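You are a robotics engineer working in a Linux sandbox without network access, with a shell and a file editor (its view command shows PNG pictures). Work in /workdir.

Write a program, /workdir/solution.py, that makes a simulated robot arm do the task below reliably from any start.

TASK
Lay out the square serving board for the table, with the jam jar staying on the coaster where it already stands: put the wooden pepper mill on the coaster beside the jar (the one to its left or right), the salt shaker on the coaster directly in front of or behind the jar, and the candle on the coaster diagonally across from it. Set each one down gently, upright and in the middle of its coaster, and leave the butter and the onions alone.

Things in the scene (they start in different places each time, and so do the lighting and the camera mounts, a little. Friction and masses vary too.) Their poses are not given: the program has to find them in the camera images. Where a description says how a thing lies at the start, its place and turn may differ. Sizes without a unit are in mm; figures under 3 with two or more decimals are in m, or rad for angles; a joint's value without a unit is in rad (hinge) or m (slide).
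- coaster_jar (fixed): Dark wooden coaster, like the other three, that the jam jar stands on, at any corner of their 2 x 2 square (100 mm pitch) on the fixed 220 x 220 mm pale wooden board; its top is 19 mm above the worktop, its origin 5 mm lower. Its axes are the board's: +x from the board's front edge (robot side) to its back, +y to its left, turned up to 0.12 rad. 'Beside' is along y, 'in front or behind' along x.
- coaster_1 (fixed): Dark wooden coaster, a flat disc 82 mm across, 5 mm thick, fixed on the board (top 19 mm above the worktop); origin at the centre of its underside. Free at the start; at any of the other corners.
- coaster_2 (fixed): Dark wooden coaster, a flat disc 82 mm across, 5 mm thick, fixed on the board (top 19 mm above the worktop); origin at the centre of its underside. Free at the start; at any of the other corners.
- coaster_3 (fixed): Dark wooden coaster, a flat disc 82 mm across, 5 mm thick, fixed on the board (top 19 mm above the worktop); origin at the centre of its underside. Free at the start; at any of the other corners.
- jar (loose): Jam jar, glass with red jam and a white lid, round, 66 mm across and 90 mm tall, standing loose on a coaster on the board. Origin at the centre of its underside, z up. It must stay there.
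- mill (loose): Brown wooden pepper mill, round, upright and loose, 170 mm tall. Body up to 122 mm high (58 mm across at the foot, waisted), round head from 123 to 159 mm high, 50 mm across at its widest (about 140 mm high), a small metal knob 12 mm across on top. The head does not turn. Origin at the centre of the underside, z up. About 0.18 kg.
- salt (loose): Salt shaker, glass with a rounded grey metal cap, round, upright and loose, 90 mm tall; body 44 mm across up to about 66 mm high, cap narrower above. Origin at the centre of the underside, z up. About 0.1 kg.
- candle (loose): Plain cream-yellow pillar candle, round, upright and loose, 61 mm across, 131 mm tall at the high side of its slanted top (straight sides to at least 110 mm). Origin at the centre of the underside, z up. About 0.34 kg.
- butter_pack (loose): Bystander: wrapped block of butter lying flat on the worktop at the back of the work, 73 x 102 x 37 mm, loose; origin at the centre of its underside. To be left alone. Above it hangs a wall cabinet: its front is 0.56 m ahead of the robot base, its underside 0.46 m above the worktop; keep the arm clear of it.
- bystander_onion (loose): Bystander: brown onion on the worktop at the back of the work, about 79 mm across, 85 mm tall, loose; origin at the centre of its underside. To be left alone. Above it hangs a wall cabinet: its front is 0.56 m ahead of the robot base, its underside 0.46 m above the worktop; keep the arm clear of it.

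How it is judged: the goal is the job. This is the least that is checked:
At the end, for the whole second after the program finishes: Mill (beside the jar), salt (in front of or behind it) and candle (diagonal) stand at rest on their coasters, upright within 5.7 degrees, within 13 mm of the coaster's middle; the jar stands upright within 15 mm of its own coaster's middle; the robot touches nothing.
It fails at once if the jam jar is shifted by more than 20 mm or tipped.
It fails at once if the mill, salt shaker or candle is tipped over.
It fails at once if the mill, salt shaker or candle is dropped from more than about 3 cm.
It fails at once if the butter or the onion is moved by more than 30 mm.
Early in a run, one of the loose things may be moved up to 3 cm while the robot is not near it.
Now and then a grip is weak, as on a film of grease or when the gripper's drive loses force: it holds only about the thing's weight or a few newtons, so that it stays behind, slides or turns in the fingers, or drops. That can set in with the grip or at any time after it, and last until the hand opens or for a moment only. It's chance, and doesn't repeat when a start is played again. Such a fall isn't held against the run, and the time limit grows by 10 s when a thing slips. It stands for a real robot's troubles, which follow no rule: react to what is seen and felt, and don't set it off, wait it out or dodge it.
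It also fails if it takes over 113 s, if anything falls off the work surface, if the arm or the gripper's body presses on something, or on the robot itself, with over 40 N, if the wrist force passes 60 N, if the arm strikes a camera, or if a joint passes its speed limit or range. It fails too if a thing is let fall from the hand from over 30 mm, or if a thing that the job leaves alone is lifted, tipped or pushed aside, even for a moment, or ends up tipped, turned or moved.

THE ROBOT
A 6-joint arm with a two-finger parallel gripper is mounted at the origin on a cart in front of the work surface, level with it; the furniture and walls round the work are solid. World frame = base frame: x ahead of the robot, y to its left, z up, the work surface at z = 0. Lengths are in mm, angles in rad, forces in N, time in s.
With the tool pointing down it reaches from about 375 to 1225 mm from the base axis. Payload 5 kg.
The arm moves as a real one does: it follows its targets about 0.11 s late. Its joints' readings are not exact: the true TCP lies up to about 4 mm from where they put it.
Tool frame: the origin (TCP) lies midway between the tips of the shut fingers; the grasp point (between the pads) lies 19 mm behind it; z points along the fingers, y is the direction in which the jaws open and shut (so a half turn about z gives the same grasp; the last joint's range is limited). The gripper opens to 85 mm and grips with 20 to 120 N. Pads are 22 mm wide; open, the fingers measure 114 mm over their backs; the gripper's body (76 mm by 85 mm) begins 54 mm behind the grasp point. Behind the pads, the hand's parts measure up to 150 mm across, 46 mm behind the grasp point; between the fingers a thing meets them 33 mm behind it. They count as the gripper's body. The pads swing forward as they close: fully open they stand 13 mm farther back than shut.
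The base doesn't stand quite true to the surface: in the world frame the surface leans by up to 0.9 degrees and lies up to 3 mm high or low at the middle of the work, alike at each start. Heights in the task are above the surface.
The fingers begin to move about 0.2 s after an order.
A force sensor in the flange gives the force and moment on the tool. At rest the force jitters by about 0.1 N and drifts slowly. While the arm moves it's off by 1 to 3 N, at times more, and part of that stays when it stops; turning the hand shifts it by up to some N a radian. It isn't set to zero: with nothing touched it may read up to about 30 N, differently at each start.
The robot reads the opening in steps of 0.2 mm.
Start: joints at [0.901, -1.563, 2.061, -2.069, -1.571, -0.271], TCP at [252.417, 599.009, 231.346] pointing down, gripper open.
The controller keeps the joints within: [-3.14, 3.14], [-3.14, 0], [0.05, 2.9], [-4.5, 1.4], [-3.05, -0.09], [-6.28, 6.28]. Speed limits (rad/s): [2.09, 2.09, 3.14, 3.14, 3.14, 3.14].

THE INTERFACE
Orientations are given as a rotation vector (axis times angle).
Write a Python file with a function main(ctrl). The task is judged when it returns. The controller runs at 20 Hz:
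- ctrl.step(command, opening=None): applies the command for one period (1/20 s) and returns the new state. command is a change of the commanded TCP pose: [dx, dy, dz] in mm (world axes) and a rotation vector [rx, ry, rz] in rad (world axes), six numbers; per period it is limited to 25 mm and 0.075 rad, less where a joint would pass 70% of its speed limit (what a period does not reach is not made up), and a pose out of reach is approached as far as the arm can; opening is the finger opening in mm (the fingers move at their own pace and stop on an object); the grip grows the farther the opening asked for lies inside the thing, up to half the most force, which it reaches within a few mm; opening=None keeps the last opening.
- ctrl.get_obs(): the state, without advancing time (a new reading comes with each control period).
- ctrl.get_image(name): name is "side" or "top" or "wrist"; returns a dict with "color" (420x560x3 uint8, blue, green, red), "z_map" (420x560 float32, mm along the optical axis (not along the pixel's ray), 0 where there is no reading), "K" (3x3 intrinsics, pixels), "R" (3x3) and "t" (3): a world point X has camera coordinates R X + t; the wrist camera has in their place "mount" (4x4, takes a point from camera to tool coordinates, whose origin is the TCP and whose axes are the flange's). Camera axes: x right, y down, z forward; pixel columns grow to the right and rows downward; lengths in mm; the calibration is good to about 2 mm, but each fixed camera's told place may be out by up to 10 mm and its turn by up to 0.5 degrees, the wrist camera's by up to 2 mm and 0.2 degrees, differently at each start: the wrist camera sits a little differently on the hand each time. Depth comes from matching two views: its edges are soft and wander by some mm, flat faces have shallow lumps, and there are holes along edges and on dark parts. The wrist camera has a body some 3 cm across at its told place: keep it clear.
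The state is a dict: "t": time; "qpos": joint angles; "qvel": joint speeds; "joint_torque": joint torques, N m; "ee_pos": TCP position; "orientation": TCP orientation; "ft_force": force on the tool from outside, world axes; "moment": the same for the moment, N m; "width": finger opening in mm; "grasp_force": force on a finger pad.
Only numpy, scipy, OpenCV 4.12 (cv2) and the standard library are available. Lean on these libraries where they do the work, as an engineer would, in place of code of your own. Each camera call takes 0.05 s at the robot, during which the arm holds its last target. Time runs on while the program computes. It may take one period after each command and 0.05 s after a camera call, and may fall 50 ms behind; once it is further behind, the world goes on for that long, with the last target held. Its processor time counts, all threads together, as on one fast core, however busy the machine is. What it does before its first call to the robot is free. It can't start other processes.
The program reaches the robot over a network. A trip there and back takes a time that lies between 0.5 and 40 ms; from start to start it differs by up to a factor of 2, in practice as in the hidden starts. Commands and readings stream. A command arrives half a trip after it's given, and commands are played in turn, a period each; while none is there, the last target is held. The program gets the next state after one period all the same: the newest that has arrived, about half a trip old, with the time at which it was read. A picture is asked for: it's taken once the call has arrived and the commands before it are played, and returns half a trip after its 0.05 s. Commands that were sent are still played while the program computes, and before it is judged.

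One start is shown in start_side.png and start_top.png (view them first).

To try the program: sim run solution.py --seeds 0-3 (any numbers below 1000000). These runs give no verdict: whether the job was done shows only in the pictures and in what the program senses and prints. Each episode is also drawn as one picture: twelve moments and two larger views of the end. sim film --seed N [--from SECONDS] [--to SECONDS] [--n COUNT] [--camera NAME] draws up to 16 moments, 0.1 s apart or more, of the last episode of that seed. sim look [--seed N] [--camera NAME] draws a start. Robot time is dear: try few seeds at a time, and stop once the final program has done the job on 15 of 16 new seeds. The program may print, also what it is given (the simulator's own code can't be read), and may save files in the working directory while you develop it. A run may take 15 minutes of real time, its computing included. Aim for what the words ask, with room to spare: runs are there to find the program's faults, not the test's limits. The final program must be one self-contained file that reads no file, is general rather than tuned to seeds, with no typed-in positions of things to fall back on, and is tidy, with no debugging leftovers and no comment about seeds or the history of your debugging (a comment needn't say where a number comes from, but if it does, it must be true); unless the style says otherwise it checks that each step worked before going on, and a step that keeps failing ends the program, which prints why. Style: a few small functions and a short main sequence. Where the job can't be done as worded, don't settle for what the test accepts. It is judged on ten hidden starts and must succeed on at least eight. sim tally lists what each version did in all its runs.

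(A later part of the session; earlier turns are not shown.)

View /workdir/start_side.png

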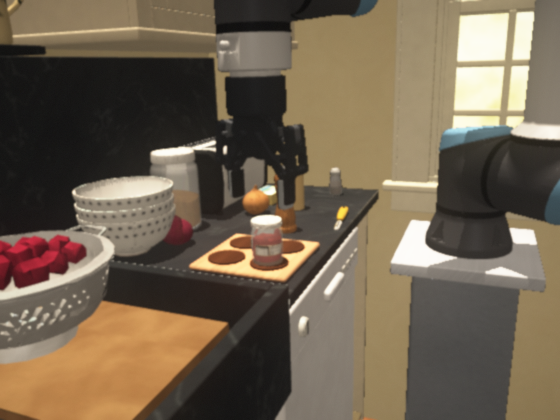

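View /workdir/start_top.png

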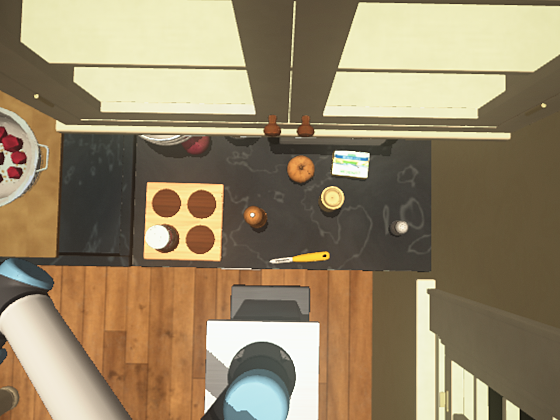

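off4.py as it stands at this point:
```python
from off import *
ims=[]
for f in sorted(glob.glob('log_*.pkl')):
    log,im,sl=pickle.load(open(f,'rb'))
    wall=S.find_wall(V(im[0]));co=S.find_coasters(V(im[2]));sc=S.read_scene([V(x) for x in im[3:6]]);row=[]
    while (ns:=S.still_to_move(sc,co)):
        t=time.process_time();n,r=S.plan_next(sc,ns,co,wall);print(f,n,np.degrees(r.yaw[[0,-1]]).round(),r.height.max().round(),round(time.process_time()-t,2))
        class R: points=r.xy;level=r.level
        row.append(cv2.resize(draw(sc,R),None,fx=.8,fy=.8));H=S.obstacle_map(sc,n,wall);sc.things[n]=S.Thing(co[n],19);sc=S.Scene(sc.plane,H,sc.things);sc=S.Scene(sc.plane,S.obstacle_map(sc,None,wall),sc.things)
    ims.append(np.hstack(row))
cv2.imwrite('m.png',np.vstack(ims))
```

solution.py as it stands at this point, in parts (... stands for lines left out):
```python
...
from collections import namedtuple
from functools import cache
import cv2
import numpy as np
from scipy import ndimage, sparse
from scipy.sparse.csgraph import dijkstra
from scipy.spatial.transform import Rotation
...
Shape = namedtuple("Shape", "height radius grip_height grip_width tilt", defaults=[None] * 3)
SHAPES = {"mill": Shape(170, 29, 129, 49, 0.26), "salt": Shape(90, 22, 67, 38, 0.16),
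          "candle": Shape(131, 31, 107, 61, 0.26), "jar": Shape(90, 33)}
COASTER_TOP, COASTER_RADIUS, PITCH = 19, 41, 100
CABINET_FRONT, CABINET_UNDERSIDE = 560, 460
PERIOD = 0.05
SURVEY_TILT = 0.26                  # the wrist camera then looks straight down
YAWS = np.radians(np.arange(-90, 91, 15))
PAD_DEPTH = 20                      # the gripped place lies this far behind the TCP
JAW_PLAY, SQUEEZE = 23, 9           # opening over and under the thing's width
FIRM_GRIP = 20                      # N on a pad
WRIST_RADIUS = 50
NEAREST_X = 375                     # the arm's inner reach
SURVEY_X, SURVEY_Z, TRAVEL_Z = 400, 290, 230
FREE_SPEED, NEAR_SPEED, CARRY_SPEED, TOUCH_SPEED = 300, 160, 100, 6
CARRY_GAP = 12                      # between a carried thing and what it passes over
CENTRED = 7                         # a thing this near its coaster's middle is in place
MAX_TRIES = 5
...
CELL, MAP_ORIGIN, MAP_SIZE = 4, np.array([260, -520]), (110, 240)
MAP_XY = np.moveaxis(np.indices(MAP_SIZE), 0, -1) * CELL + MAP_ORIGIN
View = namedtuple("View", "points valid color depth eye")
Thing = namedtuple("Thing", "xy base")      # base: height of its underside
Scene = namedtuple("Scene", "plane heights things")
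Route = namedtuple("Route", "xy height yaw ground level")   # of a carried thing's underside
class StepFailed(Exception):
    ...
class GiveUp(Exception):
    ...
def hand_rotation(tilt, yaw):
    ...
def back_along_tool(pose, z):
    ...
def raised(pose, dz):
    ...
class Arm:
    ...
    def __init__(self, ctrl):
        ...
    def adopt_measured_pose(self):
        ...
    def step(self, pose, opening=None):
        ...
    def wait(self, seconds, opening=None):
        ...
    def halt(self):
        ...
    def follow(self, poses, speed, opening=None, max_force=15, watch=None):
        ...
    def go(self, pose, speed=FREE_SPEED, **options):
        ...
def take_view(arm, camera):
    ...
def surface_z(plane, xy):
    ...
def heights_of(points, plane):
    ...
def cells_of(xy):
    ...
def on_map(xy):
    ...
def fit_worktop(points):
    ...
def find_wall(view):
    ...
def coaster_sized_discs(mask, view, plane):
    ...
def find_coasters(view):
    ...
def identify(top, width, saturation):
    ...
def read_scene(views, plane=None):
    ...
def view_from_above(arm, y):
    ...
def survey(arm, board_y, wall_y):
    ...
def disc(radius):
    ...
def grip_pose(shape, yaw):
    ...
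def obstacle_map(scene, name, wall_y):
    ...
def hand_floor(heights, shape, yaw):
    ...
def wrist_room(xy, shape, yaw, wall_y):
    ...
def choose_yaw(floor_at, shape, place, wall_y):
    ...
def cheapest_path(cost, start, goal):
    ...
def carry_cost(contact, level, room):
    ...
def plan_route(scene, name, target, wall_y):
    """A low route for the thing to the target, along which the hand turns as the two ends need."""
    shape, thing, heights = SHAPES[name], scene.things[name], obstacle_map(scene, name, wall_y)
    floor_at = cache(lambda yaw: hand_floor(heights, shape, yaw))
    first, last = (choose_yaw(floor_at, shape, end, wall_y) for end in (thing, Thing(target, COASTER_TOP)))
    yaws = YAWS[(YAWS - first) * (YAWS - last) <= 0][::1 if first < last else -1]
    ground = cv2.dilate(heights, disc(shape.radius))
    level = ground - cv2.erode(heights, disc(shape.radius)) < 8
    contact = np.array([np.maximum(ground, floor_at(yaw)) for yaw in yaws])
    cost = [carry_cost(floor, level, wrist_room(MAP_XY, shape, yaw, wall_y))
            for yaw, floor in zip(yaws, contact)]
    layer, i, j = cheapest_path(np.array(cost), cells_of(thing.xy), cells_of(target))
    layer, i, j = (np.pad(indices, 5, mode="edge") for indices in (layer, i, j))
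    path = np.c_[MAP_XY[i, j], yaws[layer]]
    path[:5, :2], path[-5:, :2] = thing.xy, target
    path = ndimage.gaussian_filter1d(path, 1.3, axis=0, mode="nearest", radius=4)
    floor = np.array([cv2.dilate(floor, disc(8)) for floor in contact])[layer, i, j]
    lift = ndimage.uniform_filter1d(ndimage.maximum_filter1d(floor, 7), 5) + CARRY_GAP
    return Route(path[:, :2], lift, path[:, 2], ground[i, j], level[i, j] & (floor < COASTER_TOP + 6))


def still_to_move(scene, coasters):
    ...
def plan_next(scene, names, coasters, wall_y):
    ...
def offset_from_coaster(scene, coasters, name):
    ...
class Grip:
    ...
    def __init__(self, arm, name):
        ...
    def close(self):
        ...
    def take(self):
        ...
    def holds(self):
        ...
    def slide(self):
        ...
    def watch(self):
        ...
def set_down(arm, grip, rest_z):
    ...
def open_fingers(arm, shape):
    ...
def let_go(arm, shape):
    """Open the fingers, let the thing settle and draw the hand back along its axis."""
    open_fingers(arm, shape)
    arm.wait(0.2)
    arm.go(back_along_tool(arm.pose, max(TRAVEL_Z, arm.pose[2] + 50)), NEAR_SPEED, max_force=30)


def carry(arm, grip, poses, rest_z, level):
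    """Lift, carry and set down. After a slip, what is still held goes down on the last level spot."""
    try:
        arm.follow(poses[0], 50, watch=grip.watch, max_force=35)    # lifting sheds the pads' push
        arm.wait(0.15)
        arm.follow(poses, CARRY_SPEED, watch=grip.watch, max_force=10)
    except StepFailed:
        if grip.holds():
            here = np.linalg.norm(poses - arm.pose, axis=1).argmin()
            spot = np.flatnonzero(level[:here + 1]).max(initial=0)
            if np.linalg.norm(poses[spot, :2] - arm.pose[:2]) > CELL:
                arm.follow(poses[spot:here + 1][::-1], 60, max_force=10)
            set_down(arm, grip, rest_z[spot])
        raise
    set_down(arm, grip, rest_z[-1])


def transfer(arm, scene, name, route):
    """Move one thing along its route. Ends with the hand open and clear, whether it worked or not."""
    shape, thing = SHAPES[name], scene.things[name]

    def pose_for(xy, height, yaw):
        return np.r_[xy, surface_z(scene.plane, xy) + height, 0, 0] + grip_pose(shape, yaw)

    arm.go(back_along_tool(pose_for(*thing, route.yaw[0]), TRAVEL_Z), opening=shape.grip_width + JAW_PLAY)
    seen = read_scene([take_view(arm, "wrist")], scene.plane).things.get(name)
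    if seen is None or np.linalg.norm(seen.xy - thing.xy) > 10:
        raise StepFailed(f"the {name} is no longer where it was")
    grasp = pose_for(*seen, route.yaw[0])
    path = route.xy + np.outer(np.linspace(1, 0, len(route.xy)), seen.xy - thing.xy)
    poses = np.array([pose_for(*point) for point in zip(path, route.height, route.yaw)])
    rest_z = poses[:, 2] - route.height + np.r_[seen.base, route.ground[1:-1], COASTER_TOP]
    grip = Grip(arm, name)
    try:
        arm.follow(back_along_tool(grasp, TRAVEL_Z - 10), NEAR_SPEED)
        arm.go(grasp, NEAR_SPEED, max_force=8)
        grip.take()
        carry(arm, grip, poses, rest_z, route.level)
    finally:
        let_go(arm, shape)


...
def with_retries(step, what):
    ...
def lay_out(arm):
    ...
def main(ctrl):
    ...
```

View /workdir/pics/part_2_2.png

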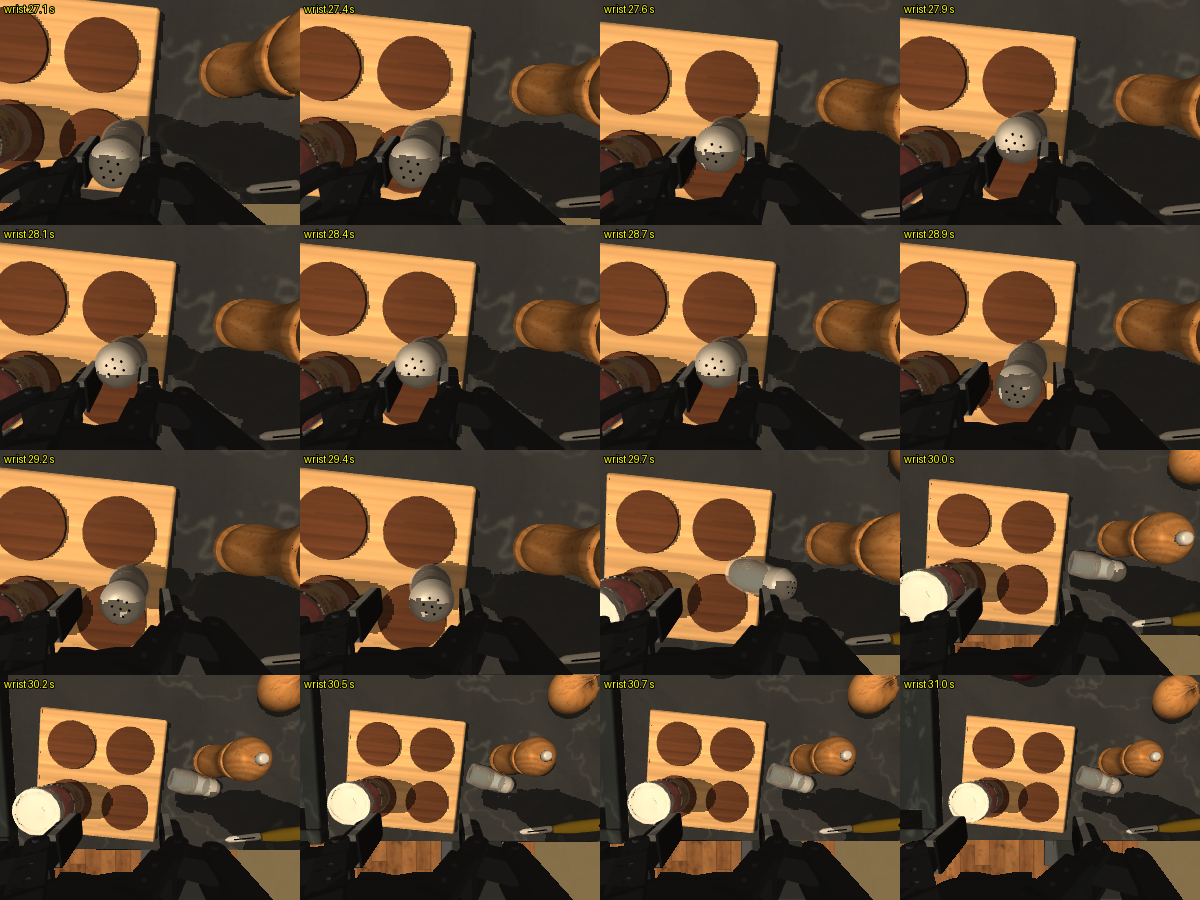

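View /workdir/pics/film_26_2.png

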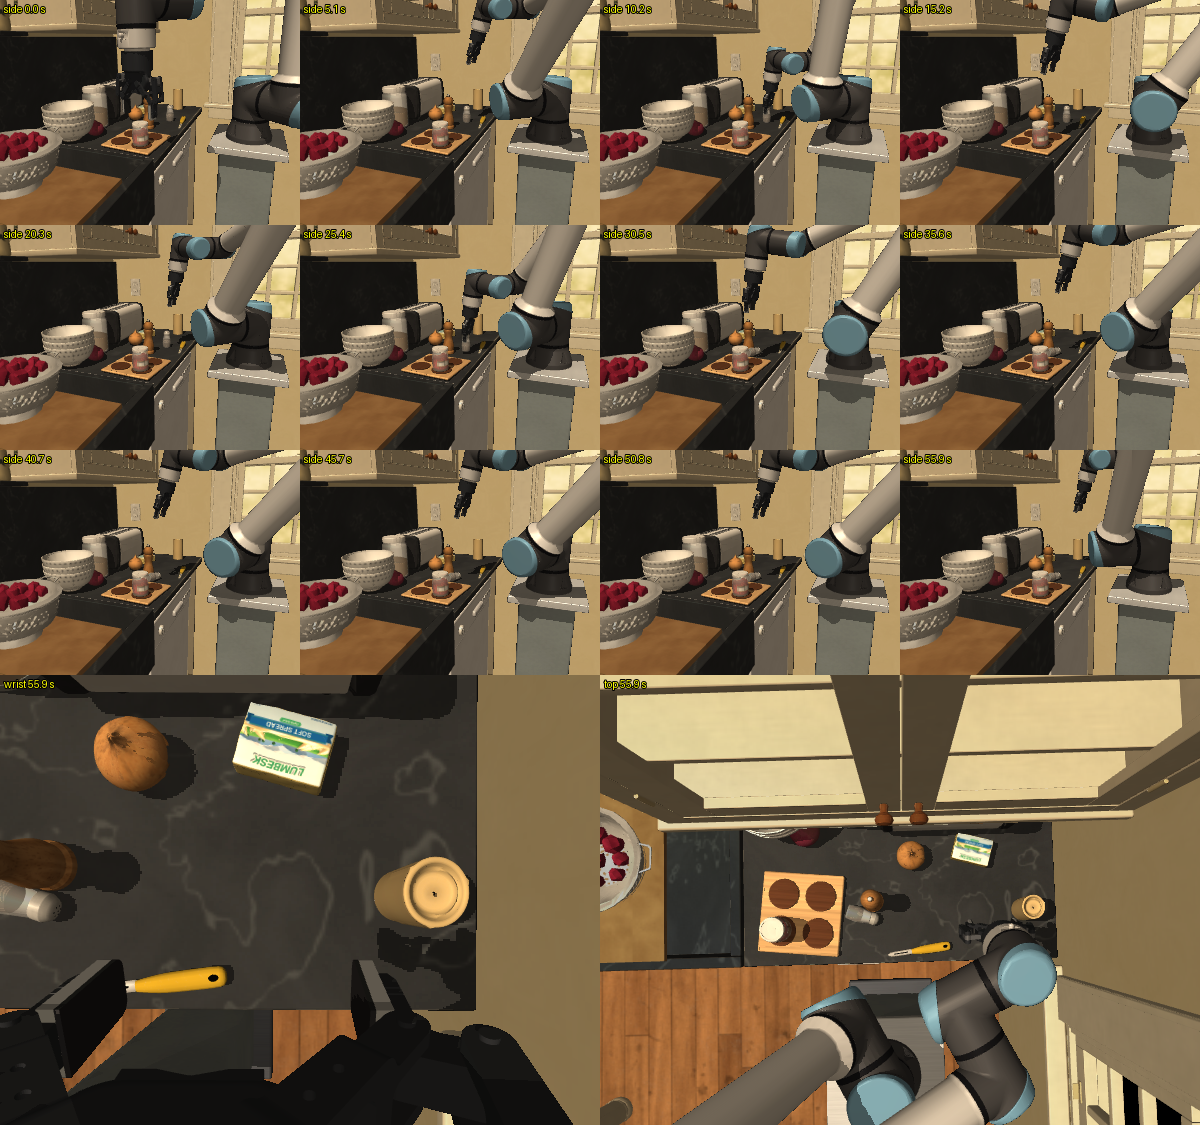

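```bash
cd /workdir; python3 - <<'E'
s=open('solution.py').read()
def rep(a,b):
    global s
    assert a in s,a
    s=s.replace(a,b)
rep("    level = ground - cv2.erode(heights, disc(shape.radius)) < 8\n","""    steps = cv2.morphologyEx(ndimage.median_filter(heights, 3), cv2.MORPH_GRADIENT, disc(shape.radius - 3))
    level = steps < 3.5     # no edge of the board or of a coaster under the thing
""")
rep("arm.follow(poses[spot:here + 1][::-1], 60, max_force=10)","arm.follow(raised(poses[spot:here + 1][::-1], min(grip.slide(), 15)), 60, max_force=10)")
open('solution.py','w').write(s)
E
python3 off4.py
```

View /workdir/m.png

```text
log_29979.pkl salt [0. 0.] 58.0 0.28
log_29979.pkl mill [0. 0.] 34.0 0.08
log_29979.pkl candle [-30.   0.] 35.0 0.28
log_34784.pkl salt [0. 0.] 34.0 0.29
log_34784.pkl mill [0. 0.] 34.0 0.08
log_34784.pkl candle [0. 0.] 35.0 0.08
log_48527.pkl mill [0. 0.] 34.0 0.3
log_48527.pkl candle [0. 0.] 34.0 0.08
log_48527.pkl salt [ 0. 45.] 34.0 0.34
log_63658.pkl mill [-30.   0.] 35.0 0.49
log_63658.pkl candle [-30.   0.] 35.0 0.25
log_63658.pkl salt [ 0. 30.] 35.0 0.53
```

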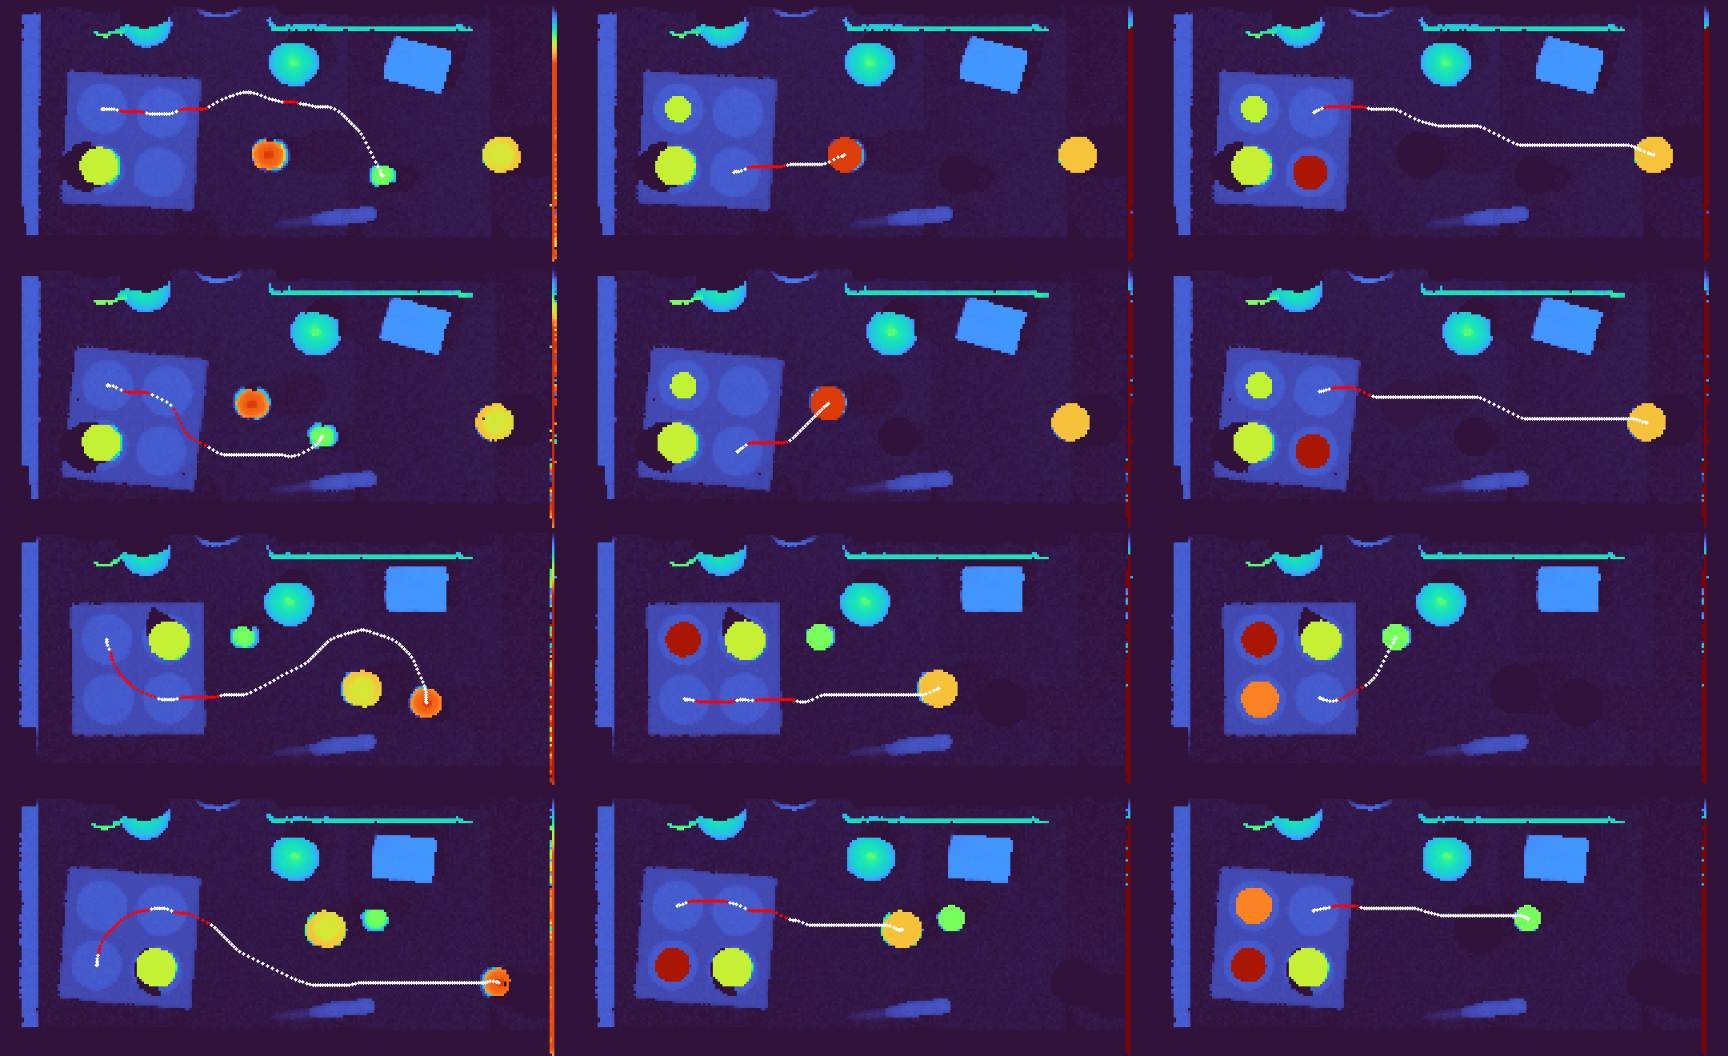

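```bash
cd /workdir; python3 - <<'E'
s=open('solution.py').read()
def rep(a,b):
    global s
    assert a in s,a
    s=s.replace(a,b)
i=s.index('def carry(');j=s.index('def transfer')
s=s[:i]+'''def set_down_nearby(arm, grip, poses, rest_z, level):
    """Stand the held thing on the nearest level spot of its route."""
    here = np.linalg.norm(poses - arm.pose, axis=1).argmin()
    spots = np.r_[0, np.flatnonzero(level), len(poses) - 1]
    spot = spots[np.abs(spots - here).argmin()]
    if np.linalg.norm(poses[spot, :2] - arm.pose[:2]) > CELL:
        way = poses[np.linspace(here, spot, abs(spot - here) + 1).round().astype(int)]
        arm.follow(raised(way, min(grip.slide(), 15)), 60, max_force=12)
    set_down(arm, grip, rest_z[spot])


def carry(arm, grip, poses, rest_z, level):
    """Lift, carry and set down. After a slip or a knock, what is still held is put down early."""
    try:
        arm.follow(poses[0], 50, watch=grip.watch, max_force=35)    # lifting sheds the pads' push
        arm.wait(0.15)
        arm.follow(poses, CARRY_SPEED, watch=grip.watch, max_force=10)
    except StepFailed:
        if grip.holds():
            set_down_nearby(arm, grip, poses, rest_z, level)
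        raise
    set_down(arm, grip, rest_z[-1])


'''+s[j:]
open('solution.py','w').write(s)
E
cat solution.py; sim run solution.py --seeds 100-103
```

```text
"""Lay out the serving board: mill, salt and candle go on the three free coasters.

Each round surveys the worktop with the wrist camera and moves one thing that is not yet on its
coaster. The hand leans back, which keeps the wrist in front of the wall cabinet. Things travel just
above the surface and round their neighbours, so that one that slips has not far to fall.
Lengths are in mm. A "height" is measured from the worktop, a "z" in the world frame.
A pose is [x, y, z, tilt, yaw]: the TCP, the hand's lean and its turn about the vertical.
"""
from collections import namedtuple
from functools import cache

import cv2
import numpy as np
from scipy import ndimage, sparse
from scipy.sparse.csgraph import dijkstra
from scipy.spatial.transform import Rotation

# radius: of the widest part; grip_height, grip_width: where the pads take it; tilt: the hand's lean.
# The mill is taken by head and collar together, so that it cannot swing. The salt is held low,
# where more lean would fold the arm too tightly.
Shape = namedtuple("Shape", "height radius grip_height grip_width tilt", defaults=[None] * 3)
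SHAPES = {"mill": Shape(170, 29, 129, 49, 0.26), "salt": Shape(90, 22, 67, 38, 0.16),
          "candle": Shape(131, 31, 107, 61, 0.26), "jar": Shape(90, 33)}
COASTER_TOP, COASTER_RADIUS, PITCH = 19, 41, 100
CABINET_FRONT, CABINET_UNDERSIDE = 560, 460

PERIOD = 0.05
SURVEY_TILT = 0.26                  # the wrist camera then looks straight down
YAWS = np.radians(np.arange(-90, 91, 15))
PAD_DEPTH = 20                      # the gripped place lies this far behind the TCP
JAW_PLAY, SQUEEZE = 23, 9           # opening over and under the thing's width
FIRM_GRIP = 20                      # N on a pad
WRIST_RADIUS = 50
NEAREST_X = 375                     # the arm's inner reach
SURVEY_X, SURVEY_Z, TRAVEL_Z = 400, 290, 230
FREE_SPEED, NEAR_SPEED, CARRY_SPEED, TOUCH_SPEED = 300, 160, 100, 6
CARRY_GAP = 12                      # between a carried thing and what it passes over
CENTRED = 7                         # a thing this near its coaster's middle is in place
MAX_TRIES = 5

# The map of the worktop: square cells, indexed [x, y].
CELL, MAP_ORIGIN, MAP_SIZE = 4, np.array([260, -520]), (110, 240)
MAP_XY = np.moveaxis(np.indices(MAP_SIZE), 0, -1) * CELL + MAP_ORIGIN

View = namedtuple("View", "points valid color depth eye")
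Thing = namedtuple("Thing", "xy base")      # base: height of its underside
Scene = namedtuple("Scene", "plane heights things")
Route = namedtuple("Route", "xy height yaw ground level")   # of a carried thing's underside


class StepFailed(Exception):
    """A step did not work; the round may be tried again."""


class GiveUp(Exception):
    """The job cannot be finished."""


# ---------------------------------------------------------------- motion

def hand_rotation(tilt, yaw):
    """Fingers down and a little forward, jaws level, camera on the far side."""
    return Rotation.from_euler("xyz", [np.pi, -tilt, yaw])


def back_along_tool(pose, z):
    """The pose drawn back along the tool's axis to level z."""
    axis = hand_rotation(*pose[3:]).apply([0, 0, 1])
    return pose + np.r_[axis, 0, 0] * (z - pose[2]) / axis[2]


def raised(pose, dz):
    return pose + [0, 0, dz, 0, 0]


class Arm:
    """Keeps the commanded pose and moves it smoothly."""

    def __init__(self, ctrl):
        self.ctrl = ctrl
        self.obs = ctrl.get_obs()
        self.adopt_measured_pose()

    def adopt_measured_pose(self):
        self.rot = Rotation.from_rotvec(self.obs["orientation"])
        _, pitch, yaw = self.rot.as_euler("xyz")
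        self.pose = np.r_[self.obs["ee_pos"], -pitch, yaw]

    def step(self, pose, opening=None):
        rot = hand_rotation(*pose[3:])
        self.obs = self.ctrl.step(np.r_[(pose - self.pose)[:3], (rot * self.rot.inv()).as_rotvec()], opening)
        self.pose, self.rot = pose, rot

    def wait(self, seconds, opening=None):
        for _ in range(round(seconds / PERIOD)):
            self.step(self.pose, opening)

    def halt(self):
        """Take back the motion that the lagging arm has not made yet, but never downwards."""
        lag = np.clip(self.obs["ee_pos"] - self.pose[:3], [-12, -12, 0], 12)
        self.step(self.pose + np.r_[lag, 0, 0])
        self.wait(0.25)

    def follow(self, poses, speed, opening=None, max_force=15, watch=None):
        """Run through the poses. Halts and fails on an unexpected force, or if watch() fails."""
        poses, start_force = np.vstack([self.pose, poses]), self.obs["ft_force"]
        legs = np.diff(poses, axis=0) * [1, 1, 1, 250, 250]    # a radian counts as 250 mm
        along = np.r_[0, np.cumsum(np.linalg.norm(legs, axis=1))]
        rates = np.convolve(np.ones(int(along[-1] / speed / PERIOD) + 1), np.hanning(9)[1:-1])
        try:
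            for distance in np.cumsum(rates) / rates.sum() * along[-1]:
                self.step(np.array([np.interp(distance, along, axis) for axis in poses.T]), opening)
                if np.linalg.norm(self.obs["ft_force"] - start_force) > max_force:
                    raise StepFailed("unexpected contact")
                if watch:
                    watch()
        except StepFailed:
            self.halt()
            raise

    def go(self, pose, speed=FREE_SPEED, **options):
        """Move the empty hand in a straight line, come to rest and check the arrival."""
        for _ in range(3):
            self.follow(pose, speed, **options)
            self.wait(0.2)
            if np.linalg.norm(self.obs["ee_pos"] - pose[:3]) < 1.5:
                return
            self.wait(0.2)
            self.adopt_measured_pose()
        raise StepFailed(f"the hand did not reach {np.round(pose[:3])}")


# ---------------------------------------------------------------- perception

def take_view(arm, camera):
    """A picture with a world point for each pixel. Depth edges and the hand are not valid."""
    image = arm.ctrl.get_image(camera)
    depth, K = image["z_map"], image["K"]
    v, u = np.indices(depth.shape)
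    points = np.dstack([(u - K[0, 2]) / K[0, 0] * depth, (v - K[1, 2]) / K[1, 1] * depth, depth])
    spread = cv2.morphologyEx(depth, cv2.MORPH_GRADIENT, np.ones((3, 3)))
    valid = (depth > 0) & (spread < 4 + 0.012 * depth)
    if camera == "wrist":
        arm.obs = arm.ctrl.get_obs()
        tool = Rotation.from_rotvec(arm.obs["orientation"]).as_matrix()
        R, eye = tool @ image["mount"][:3, :3], tool @ image["mount"][:3, 3] + arm.obs["ee_pos"]
    else:
        R, eye = image["R"].T, -image["R"].T @ image["t"]
    return View(points @ R.T + eye, valid, image["color"], depth, eye)


def surface_z(plane, xy):
    return xy @ plane[:2] + plane[2]


def heights_of(points, plane):
    return points[..., 2] - surface_z(plane, points[..., :2])


def cells_of(xy):
    cells = np.rint((xy - MAP_ORIGIN) / CELL).astype(int)
    return tuple(np.clip(cells, 0, np.array(MAP_SIZE) - 1).T)


def on_map(xy):
    return np.all((xy > MAP_XY[0, 0]) & (xy < MAP_XY[-1, -1]), axis=-1)


def fit_worktop(points):
    """Coefficients (a, b, c) of the worktop's plane z = a x + b y + c."""
    points = points[::11]
    points = points[on_map(points[:, :2]) & (np.abs(points[:, 2]) < 30)]
    plane = np.array([0, 0, np.percentile(points[:, 2], 30)])
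    for band in (8, 6, 4, 3):
        near = points[np.abs(heights_of(points, plane)) < band]
        plane = np.linalg.lstsq(np.c_[near[:, :2], np.ones(len(near))], near[:, 2], rcond=None)[0]
    return plane


def find_wall(view):
    """The y of the nearest part of the wall on the robot's right, at the level of the wrist."""
    x, y, z = view.points[view.valid].T
    wall = y[(x > 150) & (x < CABINET_FRONT) & (y < 0) & (z > 250) & (z < CABINET_UNDERSIDE)]
    return np.percentile(wall, 97) if len(wall) > 100 else MAP_ORIGIN[1]


def coaster_sized_discs(mask, view, plane):
    """The middles of the patches of the mask that are whole coasters."""
    middles = []
    for contour in cv2.findContours(mask.astype(np.uint8), cv2.RETR_EXTERNAL, cv2.CHAIN_APPROX_NONE)[0]:
        u, v = contour[:, 0].T
        rim = view.points[v, u][view.depth[v, u] > 0]
        if len(rim) < 40:
            continue
        eye_height = heights_of(view.eye, plane)
        scale = (eye_height - COASTER_TOP) / (eye_height - heights_of(rim, plane))
        rim = (view.eye + (rim - view.eye) * scale[:, None])[:, :2].astype(np.float32)
        middle, radius = cv2.minEnclosingCircle(rim)
        if abs(radius - COASTER_RADIUS) < 4 and cv2.contourArea(rim) > 0.7 * np.pi * radius ** 2:
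            middles.append(np.array(middle))
    return middles


def find_coasters(view):
    """The middles of the coasters, by the name of the thing that belongs on each."""
    plane = fit_worktop(view.points[view.valid])
    _, green, red = cv2.split(cv2.GaussianBlur(view.color.astype(np.float32), (3, 3), 0))
    at_coaster_top = (np.abs(heights_of(view.points, plane) - COASTER_TOP) < 10) | (view.depth == 0)
    fits = []
    for ratio in np.arange(0.4, 0.82, 0.02):    # what parts brown from pale wood depends on the light
        free = coaster_sized_discs((green < ratio * red) & at_coaster_top, view, plane)
        if len(free) == 3:
            # The coaster diagonal to the jar is the corner of the L that the free ones make.
            candle, *others = sorted(free, key=lambda c: np.linalg.norm(c - np.mean(free, axis=0)))
            mill, salt = sorted(others, key=lambda c: abs(c[1] - candle[1]))
            if np.allclose(np.linalg.norm([mill - candle, salt - candle], axis=1), PITCH, atol=6):
                fits.append([mill, salt, candle, mill + salt - candle])
    if not fits:
        raise StepFailed("no three free coasters in view")
    return dict(zip(("mill", "salt", "candle", "jar"), np.median(fits, axis=0)))


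def identify(top, width, saturation):
    """Name a thing by its top part, whether it stands on the worktop or on the board."""
    if 160 < top < 200 and 25 < width < 62:
        return "mill"
    if 120 < top <= 160 and 50 < width < 80:
        return "candle"
    if 80 < top <= 120 and saturation < 0.45 and 25 < width < 84:
        return "salt" if width < 54 else "jar"
    return None


def read_scene(views, plane=None):
    """Fuse wrist views into a height map and find the things that stand on it."""
    masks = [view.valid & ~ndimage.maximum_filter((view.depth > 0) & (view.depth < 160), 9)
             & on_map(view.points[..., :2]) for view in views]
    points = np.vstack([view.points[mask] for view, mask in zip(views, masks)])
    colors = np.vstack([view.color[mask] for view, mask in zip(views, masks)])
    plane = fit_worktop(points) if plane is None else plane
    height, cells = heights_of(points, plane), cells_of(points[:, :2])
    heights = np.zeros(MAP_SIZE)
    np.maximum.at(heights, cells, height)
    blobs, count = ndimage.label(heights > 60)
    labels, things = blobs[cells], {}
    for label in range(1, count + 1):
        members = np.flatnonzero(labels == label)
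        if len(members) < 200:
            continue
        top = np.sort(height[members])[-15]
        upper = members[height[members] > top - 18]
        outline = cv2.convexHull(points[upper, :2].astype(np.float32))
        moments, radius = cv2.moments(outline), cv2.minEnclosingCircle(outline)[1]
        if moments["m00"] <= 0.55 * np.pi * radius ** 2:    # not round
            continue
        xy = np.array([moments["m10"], moments["m01"]]) / moments["m00"]
        color = np.median(colors[upper], axis=0)
        name = identify(top, 2 * radius, np.ptp(color) / (color.max() + 1))
        if name and xy[0] < CABINET_FRONT + 30:
            things[name] = Thing(xy, top - SHAPES[name].height)
    return Scene(plane, heights, things)


def view_from_above(arm, y):
    arm.go(np.array([SURVEY_X, y, SURVEY_Z, SURVEY_TILT, 0]), opening=85)
    return take_view(arm, "wrist")


def survey(arm, board_y, wall_y):
    """Look at the board, then on towards the wall until all the things are in plain view."""
    views = []
    for y in np.linspace(board_y, wall_y + 210, 3):
        views.append(view_from_above(arm, y))
        scene = read_scene(views)
        if all(name in scene.things and scene.things[name].xy[1] > y - 190 for name in SHAPES):
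            break
    missing = [name for name in SHAPES if name not in scene.things]
    if missing:
        raise StepFailed(f"not seen standing upright: {', '.join(missing)}")
    return scene


# ---------------------------------------------------------------- planning

def disc(radius):
    reach = int(radius / CELL)
    return np.uint8(np.hypot(*np.mgrid[-reach:reach + 1, -reach:reach + 1]) * CELL <= radius)


def grip_pose(shape, yaw):
    """The pose that grips a thing whose underside is at the origin."""
    tcp = hand_rotation(shape.tilt, yaw).apply([0, 0, PAD_DEPTH]) + [0, 0, shape.grip_height]
    return np.r_[tcp, shape.tilt, yaw]


def obstacle_map(scene, name, wall_y):
    """The height map without the thing to be moved, with the others and the wall at full size."""
    heights = scene.heights.copy()
    heights[(MAP_XY[..., 1] < wall_y) & (heights > 60)] = CABINET_UNDERSIDE
    for other, thing in scene.things.items():
        shape, distance = SHAPES[other], np.linalg.norm(MAP_XY - thing.xy, axis=-1)
        if other == name:
            heights[distance < shape.radius + 11] = max(thing.base, 0)
        else:
            heights[distance < shape.radius] = thing.base + shape.height
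    return heights


def hand_floor(heights, shape, yaw):
    """For each cell, the least height of the held thing at which the open hand clears the map."""
    jaw = (shape.grip_width + JAW_PLAY) / 2
    # Boxes in the tool frame (x range, y range, front z): fingers, linkage, body, wrist, camera.
    # Each runs on backwards, to cover the approach along the tool's axis.
    boxes = [(-14, 14, -jaw - 15, jaw + 15, 0), (-20, 20, -jaw / 2 - 52, jaw / 2 + 52, -48),
             (-38, 38, -43, 43, -72), (-46, 46, -46, 46, -150), (30, 88, -45, 45, -120)]
    points = np.vstack([np.mgrid[x0:x1:30j, y0:y1:50j, front:-200:12j].reshape(3, -1).T
                        for x0, x1, y0, y1, front in boxes])
    points = hand_rotation(shape.tilt, yaw).apply(points) + grip_pose(shape, yaw)[:3]
    cells = np.rint(points[:, :2] / CELL).astype(int)
    reach = np.abs(cells).max()
    underside = np.full((2 * reach + 1,) * 2, np.inf)
    np.minimum.at(underside, tuple((reach - cells).T), points[:, 2])
    return ndimage.grey_dilation(heights, footprint=np.isfinite(underside),
                                 structure=-np.minimum(underside, 1000), mode="constant")


def wrist_room(xy, shape, yaw, wall_y):
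    """Room left between the wrist and the cabinet or the wall, with the thing held at xy."""
    wrist = xy + back_along_tool(grip_pose(shape, yaw), CABINET_UNDERSIDE - WRIST_RADIUS)[:2]
    return np.minimum(CABINET_FRONT - wrist[..., 0], wrist[..., 1] - wall_y) - WRIST_RADIUS


def choose_yaw(floor_at, shape, place, wall_y):
    """The least turn that gives the hand ample room at the place; failing that, the one with most."""
    rooms = {}
    for yaw in sorted(YAWS, key=abs):
        blocked = MAP_XY[floor_at(yaw) > place.base - 5]
        rooms[yaw] = min(np.linalg.norm(blocked - place.xy, axis=1).min(initial=np.inf),
                         wrist_room(place.xy, shape, yaw, wall_y))
        if rooms[yaw] >= 16:
            break
    if max(rooms.values()) < 6:
        raise StepFailed(f"no room for the hand at {np.round(place.xy)}")
    return max(rooms, key=rooms.get)


def cheapest_path(cost, start, goal):
    """The cheapest way through cost[layer, x, y] from the first layer to the last, as indices."""
    cost = np.pad(cost, [(0, 1), (0, 2), (0, 2)], constant_values=1e6)    # so that moves do not wrap
    index = np.arange(cost.size).reshape(cost.shape)
    moves = np.array([(0, 1, 0), (0, 0, 1), (0, 1, 1), (0, 1, -1),
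                      (0, 1, 2), (0, 1, -2), (0, 2, 1), (0, 2, -1), (1, 0, 0)])
    heads = np.array([np.roll(index, move, (0, 1, 2)).ravel() for move in moves])
    weights = (cost.ravel() + cost.ravel()[heads]) * np.linalg.norm(moves * [10, 1, 1], axis=1)[:, None]
    graph = sparse.csr_matrix((weights.ravel(), (np.tile(index.ravel(), len(moves)), heads.ravel())))
    _, towards_goal = dijkstra(graph, False, index[-2][goal], return_predecessors=True)
    nodes = [index[0][start]]
    while towards_goal[nodes[-1]] >= 0:
        nodes.append(towards_goal[nodes[-1]])
    return np.unravel_index(nodes, cost.shape)


def carry_cost(contact, level, room):
    """Dear are: climbing over things, passing near them, uneven ground, and a cramped arm."""
    cost = 1 + 2 * ~level + 5 * np.maximum(20 - room, 0) + np.maximum(NEAREST_X - MAP_XY[..., 0], 0)
    for margin, weight in ((8, 0.4), (16, 0.08), (24, 0.02), (36, 0.005)):
        cost += weight * np.maximum(cv2.dilate(contact, disc(margin)) - COASTER_TOP - 6, 0)
    return cost


def plan_route(scene, name, target, wall_y):
    """A low route for the thing to the target, along which the hand turns as the two ends need."""
    shape, thing, heights = SHAPES[name], scene.things[name], obstacle_map(scene, name, wall_y)
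    floor_at = cache(lambda yaw: hand_floor(heights, shape, yaw))
    first, last = (choose_yaw(floor_at, shape, end, wall_y) for end in (thing, Thing(target, COASTER_TOP)))
    yaws = YAWS[(YAWS - first) * (YAWS - last) <= 0][::1 if first < last else -1]
    ground = cv2.dilate(heights, disc(shape.radius))
    steps = cv2.morphologyEx(ndimage.median_filter(heights, 3), cv2.MORPH_GRADIENT, disc(shape.radius - 3))
    level = steps < 3.5     # no edge of the board or of a coaster under the thing
    contact = np.array([np.maximum(ground, floor_at(yaw)) for yaw in yaws])
    cost = [carry_cost(floor, level, wrist_room(MAP_XY, shape, yaw, wall_y))
            for yaw, floor in zip(yaws, contact)]
    layer, i, j = cheapest_path(np.array(cost), cells_of(thing.xy), cells_of(target))
    layer, i, j = (np.pad(indices, 5, mode="edge") for indices in (layer, i, j))
    path = np.c_[MAP_XY[i, j], yaws[layer]]
    path[:5, :2], path[-5:, :2] = thing.xy, target
    path = ndimage.gaussian_filter1d(path, 1.3, axis=0, mode="nearest", radius=4)
    floor = np.array([cv2.dilate(floor, disc(8)) for floor in contact])[layer, i, j]
    lift = ndimage.uniform_filter1d(ndimage.maximum_filter1d(floor, 7), 5) + CARRY_GAP
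    return Route(path[:, :2], lift, path[:, 2], ground[i, j], level[i, j] & (floor < COASTER_TOP + 6))


def still_to_move(scene, coasters):
    """The things that are off their coasters, in an order that walls no coaster in."""
    by_nearness = sorted(["mill", "candle"], key=lambda name: -scene.things[name].xy[1])
    jar_on_far_side = coasters["jar"][1] > coasters["mill"][1]
    order = ["salt"] + by_nearness if jar_on_far_side else ["mill", "candle", "salt"]
    return [name for name in order if offset_from_coaster(scene, coasters, name) > CENTRED]


def plan_next(scene, names, coasters, wall_y):
    """The first of the named things that the hand can get at, and its route."""
    for name in names:
        try:
            return name, plan_route(scene, name, coasters[name], wall_y)
        except StepFailed as error:
            print(f"cannot move the {name} now: {error}")
    raise GiveUp("no room to move anything")


def offset_from_coaster(scene, coasters, name):
    return np.linalg.norm(scene.things[name].xy - coasters[name])


# ---------------------------------------------------------------- handling

class Grip:
    """Closes the fingers on a thing, then watches that it stays put in them."""

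    def __init__(self, arm, name):
        self.arm, self.name, self.shape = arm, name, SHAPES[name]
        self.order = self.shape.grip_width - SQUEEZE
        self.steps = 0
        self.free_force = self.width = self.pixels = self.depth = None

    def close(self):
        """Close the fingers and note how the thing sits in them. Returns whether the grip is firm."""
        arm = self.arm
        self.free_force = arm.obs["ft_force"][2]
        for opening in np.linspace(self.shape.grip_width + 6, self.order, 12):
            arm.wait(PERIOD, opening)
        arm.wait(0.4)
        self.width = arm.obs["width"]
        if abs(self.width - self.shape.grip_width) > 6:
            raise StepFailed(f"the fingers closed to {self.width:.0f} mm on the {self.name}")
        if arm.obs["grasp_force"] < FIRM_GRIP:
            print(f"{arm.obs['t']:.0f} s: the grip on the {self.name} is weak")
            return False
        view = take_view(arm, "wrist")
        local = view.points - (arm.pose - grip_pose(self.shape, arm.pose[4]))[:3]
        self.pixels = (view.valid & (np.linalg.norm(local[..., :2], axis=-1) < self.shape.radius - 9)
                       & (np.abs(local[..., 2] - self.shape.height + 10) < 15))
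        self.depth = view.depth[self.pixels]
        if len(self.depth) < 100:
            raise StepFailed(f"the {self.name} is not seen between the fingers")
        return True

    def take(self):
        """Grip firmly; a grip that feels weak is opened and taken again."""
        for _ in range(MAX_TRIES):
            if self.close():
                return
            open_fingers(self.arm, self.shape)
        raise StepFailed(f"no firm grip on the {self.name}")

    def holds(self):
        return self.arm.obs["width"] > self.order + 1

    def slide(self):
        """How far the thing's top has moved in the wrist camera since it was gripped."""
        depth = self.arm.ctrl.get_image("wrist")["z_map"][self.pixels]
        return np.median(np.abs(depth - self.depth)[depth > 0]) if depth.any() else np.inf

    def watch(self):
        self.steps += 1
        obs = self.arm.obs
        if abs(obs["width"] - self.width) > 2.5 or obs["grasp_force"] < FIRM_GRIP:
            raise StepFailed(f"the grip on the {self.name} gave way")
        if self.steps % 5 == 0 and self.slide() > 2:
            raise StepFailed(f"the {self.name} slid in the fingers")


def set_down(arm, grip, rest_z):
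    """Lower the held thing until it stands. The TCP is then at rest_z, unless the thing has slid."""
    drop = arm.pose[2] - (rest_z + min(grip.slide(), 40) + 4)
    if drop > 0:
        arm.follow(raised(arm.pose, -drop), 60, max_force=8)
    arm.wait(0.2)
    touch_force = min(arm.obs["ft_force"][2] + 4, grip.free_force + 10)
    while arm.obs["ft_force"][2] < touch_force:
        if arm.pose[2] < rest_z - 5:
            print(f"no touchdown was felt with the {grip.name}")
            return
        arm.step(raised(arm.pose, -TOUCH_SPEED * PERIOD))
    arm.halt()


def open_fingers(arm, shape):
    opening = shape.grip_width + JAW_PLAY
    for _ in range(30):
        arm.wait(PERIOD, opening)
        if arm.obs["width"] > opening - 2:
            return
    raise GiveUp("the fingers do not open")


def let_go(arm, shape):
    """Open the fingers, let the thing settle and draw the hand back along its axis."""
    open_fingers(arm, shape)
    arm.wait(0.2)
    arm.go(back_along_tool(arm.pose, max(TRAVEL_Z, arm.pose[2] + 50)), NEAR_SPEED, max_force=30)


def set_down_nearby(arm, grip, poses, rest_z, level):
    """Stand the held thing on the nearest level spot of its route."""
    here = np.linalg.norm(poses - arm.pose, axis=1).argmin()
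    spots = np.r_[0, np.flatnonzero(level), len(poses) - 1]
    spot = spots[np.abs(spots - here).argmin()]
    if np.linalg.norm(poses[spot, :2] - arm.pose[:2]) > CELL:
        way = poses[np.linspace(here, spot, abs(spot - here) + 1).round().astype(int)]
        arm.follow(raised(way, min(grip.slide(), 15)), 60, max_force=12)
    set_down(arm, grip, rest_z[spot])


def carry(arm, grip, poses, rest_z, level):
    """Lift, carry and set down. After a slip or a knock, what is still held is put down early."""
    try:
        arm.follow(poses[0], 50, watch=grip.watch, max_force=35)    # lifting sheds the pads' push
        arm.wait(0.15)
        arm.follow(poses, CARRY_SPEED, watch=grip.watch, max_force=10)
    except StepFailed:
        if grip.holds():
            set_down_nearby(arm, grip, poses, rest_z, level)
        raise
    set_down(arm, grip, rest_z[-1])


def transfer(arm, scene, name, route):
    """Move one thing along its route. Ends with the hand open and clear, whether it worked or not."""
    shape, thing = SHAPES[name], scene.things[name]

    def pose_for(xy, height, yaw):
        return np.r_[xy, surface_z(scene.plane, xy) + height, 0, 0] + grip_pose(shape, yaw)

    arm.go(back_along_tool(pose_for(*thing, route.yaw[0]), TRAVEL_Z), opening=shape.grip_width + JAW_PLAY)
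    seen = read_scene([take_view(arm, "wrist")], scene.plane).things.get(name)
    if seen is None or np.linalg.norm(seen.xy - thing.xy) > 10:
        raise StepFailed(f"the {name} is no longer where it was")
    grasp = pose_for(*seen, route.yaw[0])
    path = route.xy + np.outer(np.linspace(1, 0, len(route.xy)), seen.xy - thing.xy)
    poses = np.array([pose_for(*point) for point in zip(path, route.height, route.yaw)])
    rest_z = poses[:, 2] - route.height + np.r_[seen.base, route.ground[1:-1], COASTER_TOP]
    grip = Grip(arm, name)
    try:
        arm.follow(back_along_tool(grasp, TRAVEL_Z - 10), NEAR_SPEED)
        arm.go(grasp, NEAR_SPEED, max_force=8)
        grip.take()
        carry(arm, grip, poses, rest_z, route.level)
    finally:
        let_go(arm, shape)


# ---------------------------------------------------------------- the job

def with_retries(step, what):
    for _ in range(MAX_TRIES):
        try:
            return step()
        except StepFailed as error:
            print(f"{what}: {error}")
    raise GiveUp(f"{what} failed {MAX_TRIES} times")


def lay_out(arm):
    wall_y = find_wall(take_view(arm, "top"))
    rough = with_retries(lambda: find_coasters(take_view(arm, "top")), "finding the board")
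    board_y = np.mean(list(rough.values()), axis=0)[1]
    coasters = with_retries(lambda: find_coasters(view_from_above(arm, board_y)), "measuring the board")
    tries = dict.fromkeys(SHAPES, 0)
    while True:
        scene = with_retries(lambda: survey(arm, board_y, wall_y), "surveying")
        names = still_to_move(scene, coasters)
        if not names:
            return {name: offset_from_coaster(scene, coasters, name) for name in SHAPES}
        name, route = plan_next(scene, names, coasters, wall_y)
        if tries[name] == MAX_TRIES:
            raise GiveUp(f"the {name} is not on its coaster after {MAX_TRIES} tries")
        tries[name] += 1
        print(f"{arm.obs['t']:.0f} s: moving the {name}")
        try:
            transfer(arm, scene, name, route)
        except StepFailed as error:
            print(f"{arm.obs['t']:.0f} s: {error}")


def main(ctrl):
    try:
        offsets = lay_out(Arm(ctrl))
    except GiveUp as error:
        print(f"Stopped: {error}")
    else:
        print("Done. Off centre:", ", ".join(f"{name} {mm:.1f} mm" for name, mm in offsets.items()))
seed 100: ran (88.42 s, 1.67 s of it while the program computed)
  peaks (forces smoothed over 0.04 s; joint_speed as a share of its limit): {'wrist_N': 10.96, 'joint_speed': 0.52}
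  printed:
    6 s: moving the mill
    23 s: moving the candle
    36 s: the candle slid in the fingers
    40 s: moving the candle
    48 s: the grip on the candle gave way
    52 s: moving the candle
    68 s: moving the salt
    Done. Off centre: mill 1.9 mm, salt 0.2 mm, candle 2.2 mm, jar 2.1 mm
seed 101: ran (85.73 s, 1.5 s of it while the program computed)
  peaks (forces smoothed over 0.04 s; joint_speed as a share of its limit): {'wrist_N': 14.79, 'joint_speed': 0.49}
  printed:
    6 s: moving the mill
    25 s: moving the candle
    43 s: moving the salt
    56 s: the salt slid in the fingers
    61 s: moving the salt
    66 s: the grip on the salt is weak
    67 s: the grip on the salt is weak
    Done. Off centre: mill 1.3 mm, salt 3.0 mm, candle 2.6 mm, jar 4.4 mm
seed 102: ran (84.98 s, 1.92 s of it while the program computed)
  peaks (forces smoothed over 0.04 s; joint_speed as a share of its limit): {'wrist_N': 13.18, 'joint_speed': 0.55}
  printed:
    6 s: moving the mill
    25 s: moving the candle
    26 s: the candle is no longer where it was
    31 s: moving the candle
    32 s: the candle is no longer where it was
    37 s: moving the candle
    39 s: the candle is no longer where it was
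    44 s: moving the candle
    45 s: the candle is no longer where it was
    50 s: moving the candle
    69 s: moving the salt
    Done. Off centre: mill 0.9 mm, salt 2.2 mm, candle 2.4 mm, jar 3.3 mm
seed 103: ran (62.9 s, 1.57 s of it while the program computed)
  peaks (forces smoothed over 0.04 s; joint_speed as a share of its limit): {'wrist_N': 15.2, 'joint_speed': 0.46}
  printed:
    6 s: moving the mill
    26 s: moving the candle
    44 s: moving the salt
    48 s: the grip on the salt is weak
    Done. Off centre: mill 0.3 mm, salt 1.5 mm, candle 4.0 mm, jar 4.8 mm
seed 100 drawn, picture: /workdir/pics/film_30_100.png
seed 101 drawn, picture: /workdir/pics/film_30_101.png
seed 102 drawn, picture: /workdir/pics/film_30_102.png
seed 103 drawn, picture: /workdir/pics/film_30_103.png
4 run
```

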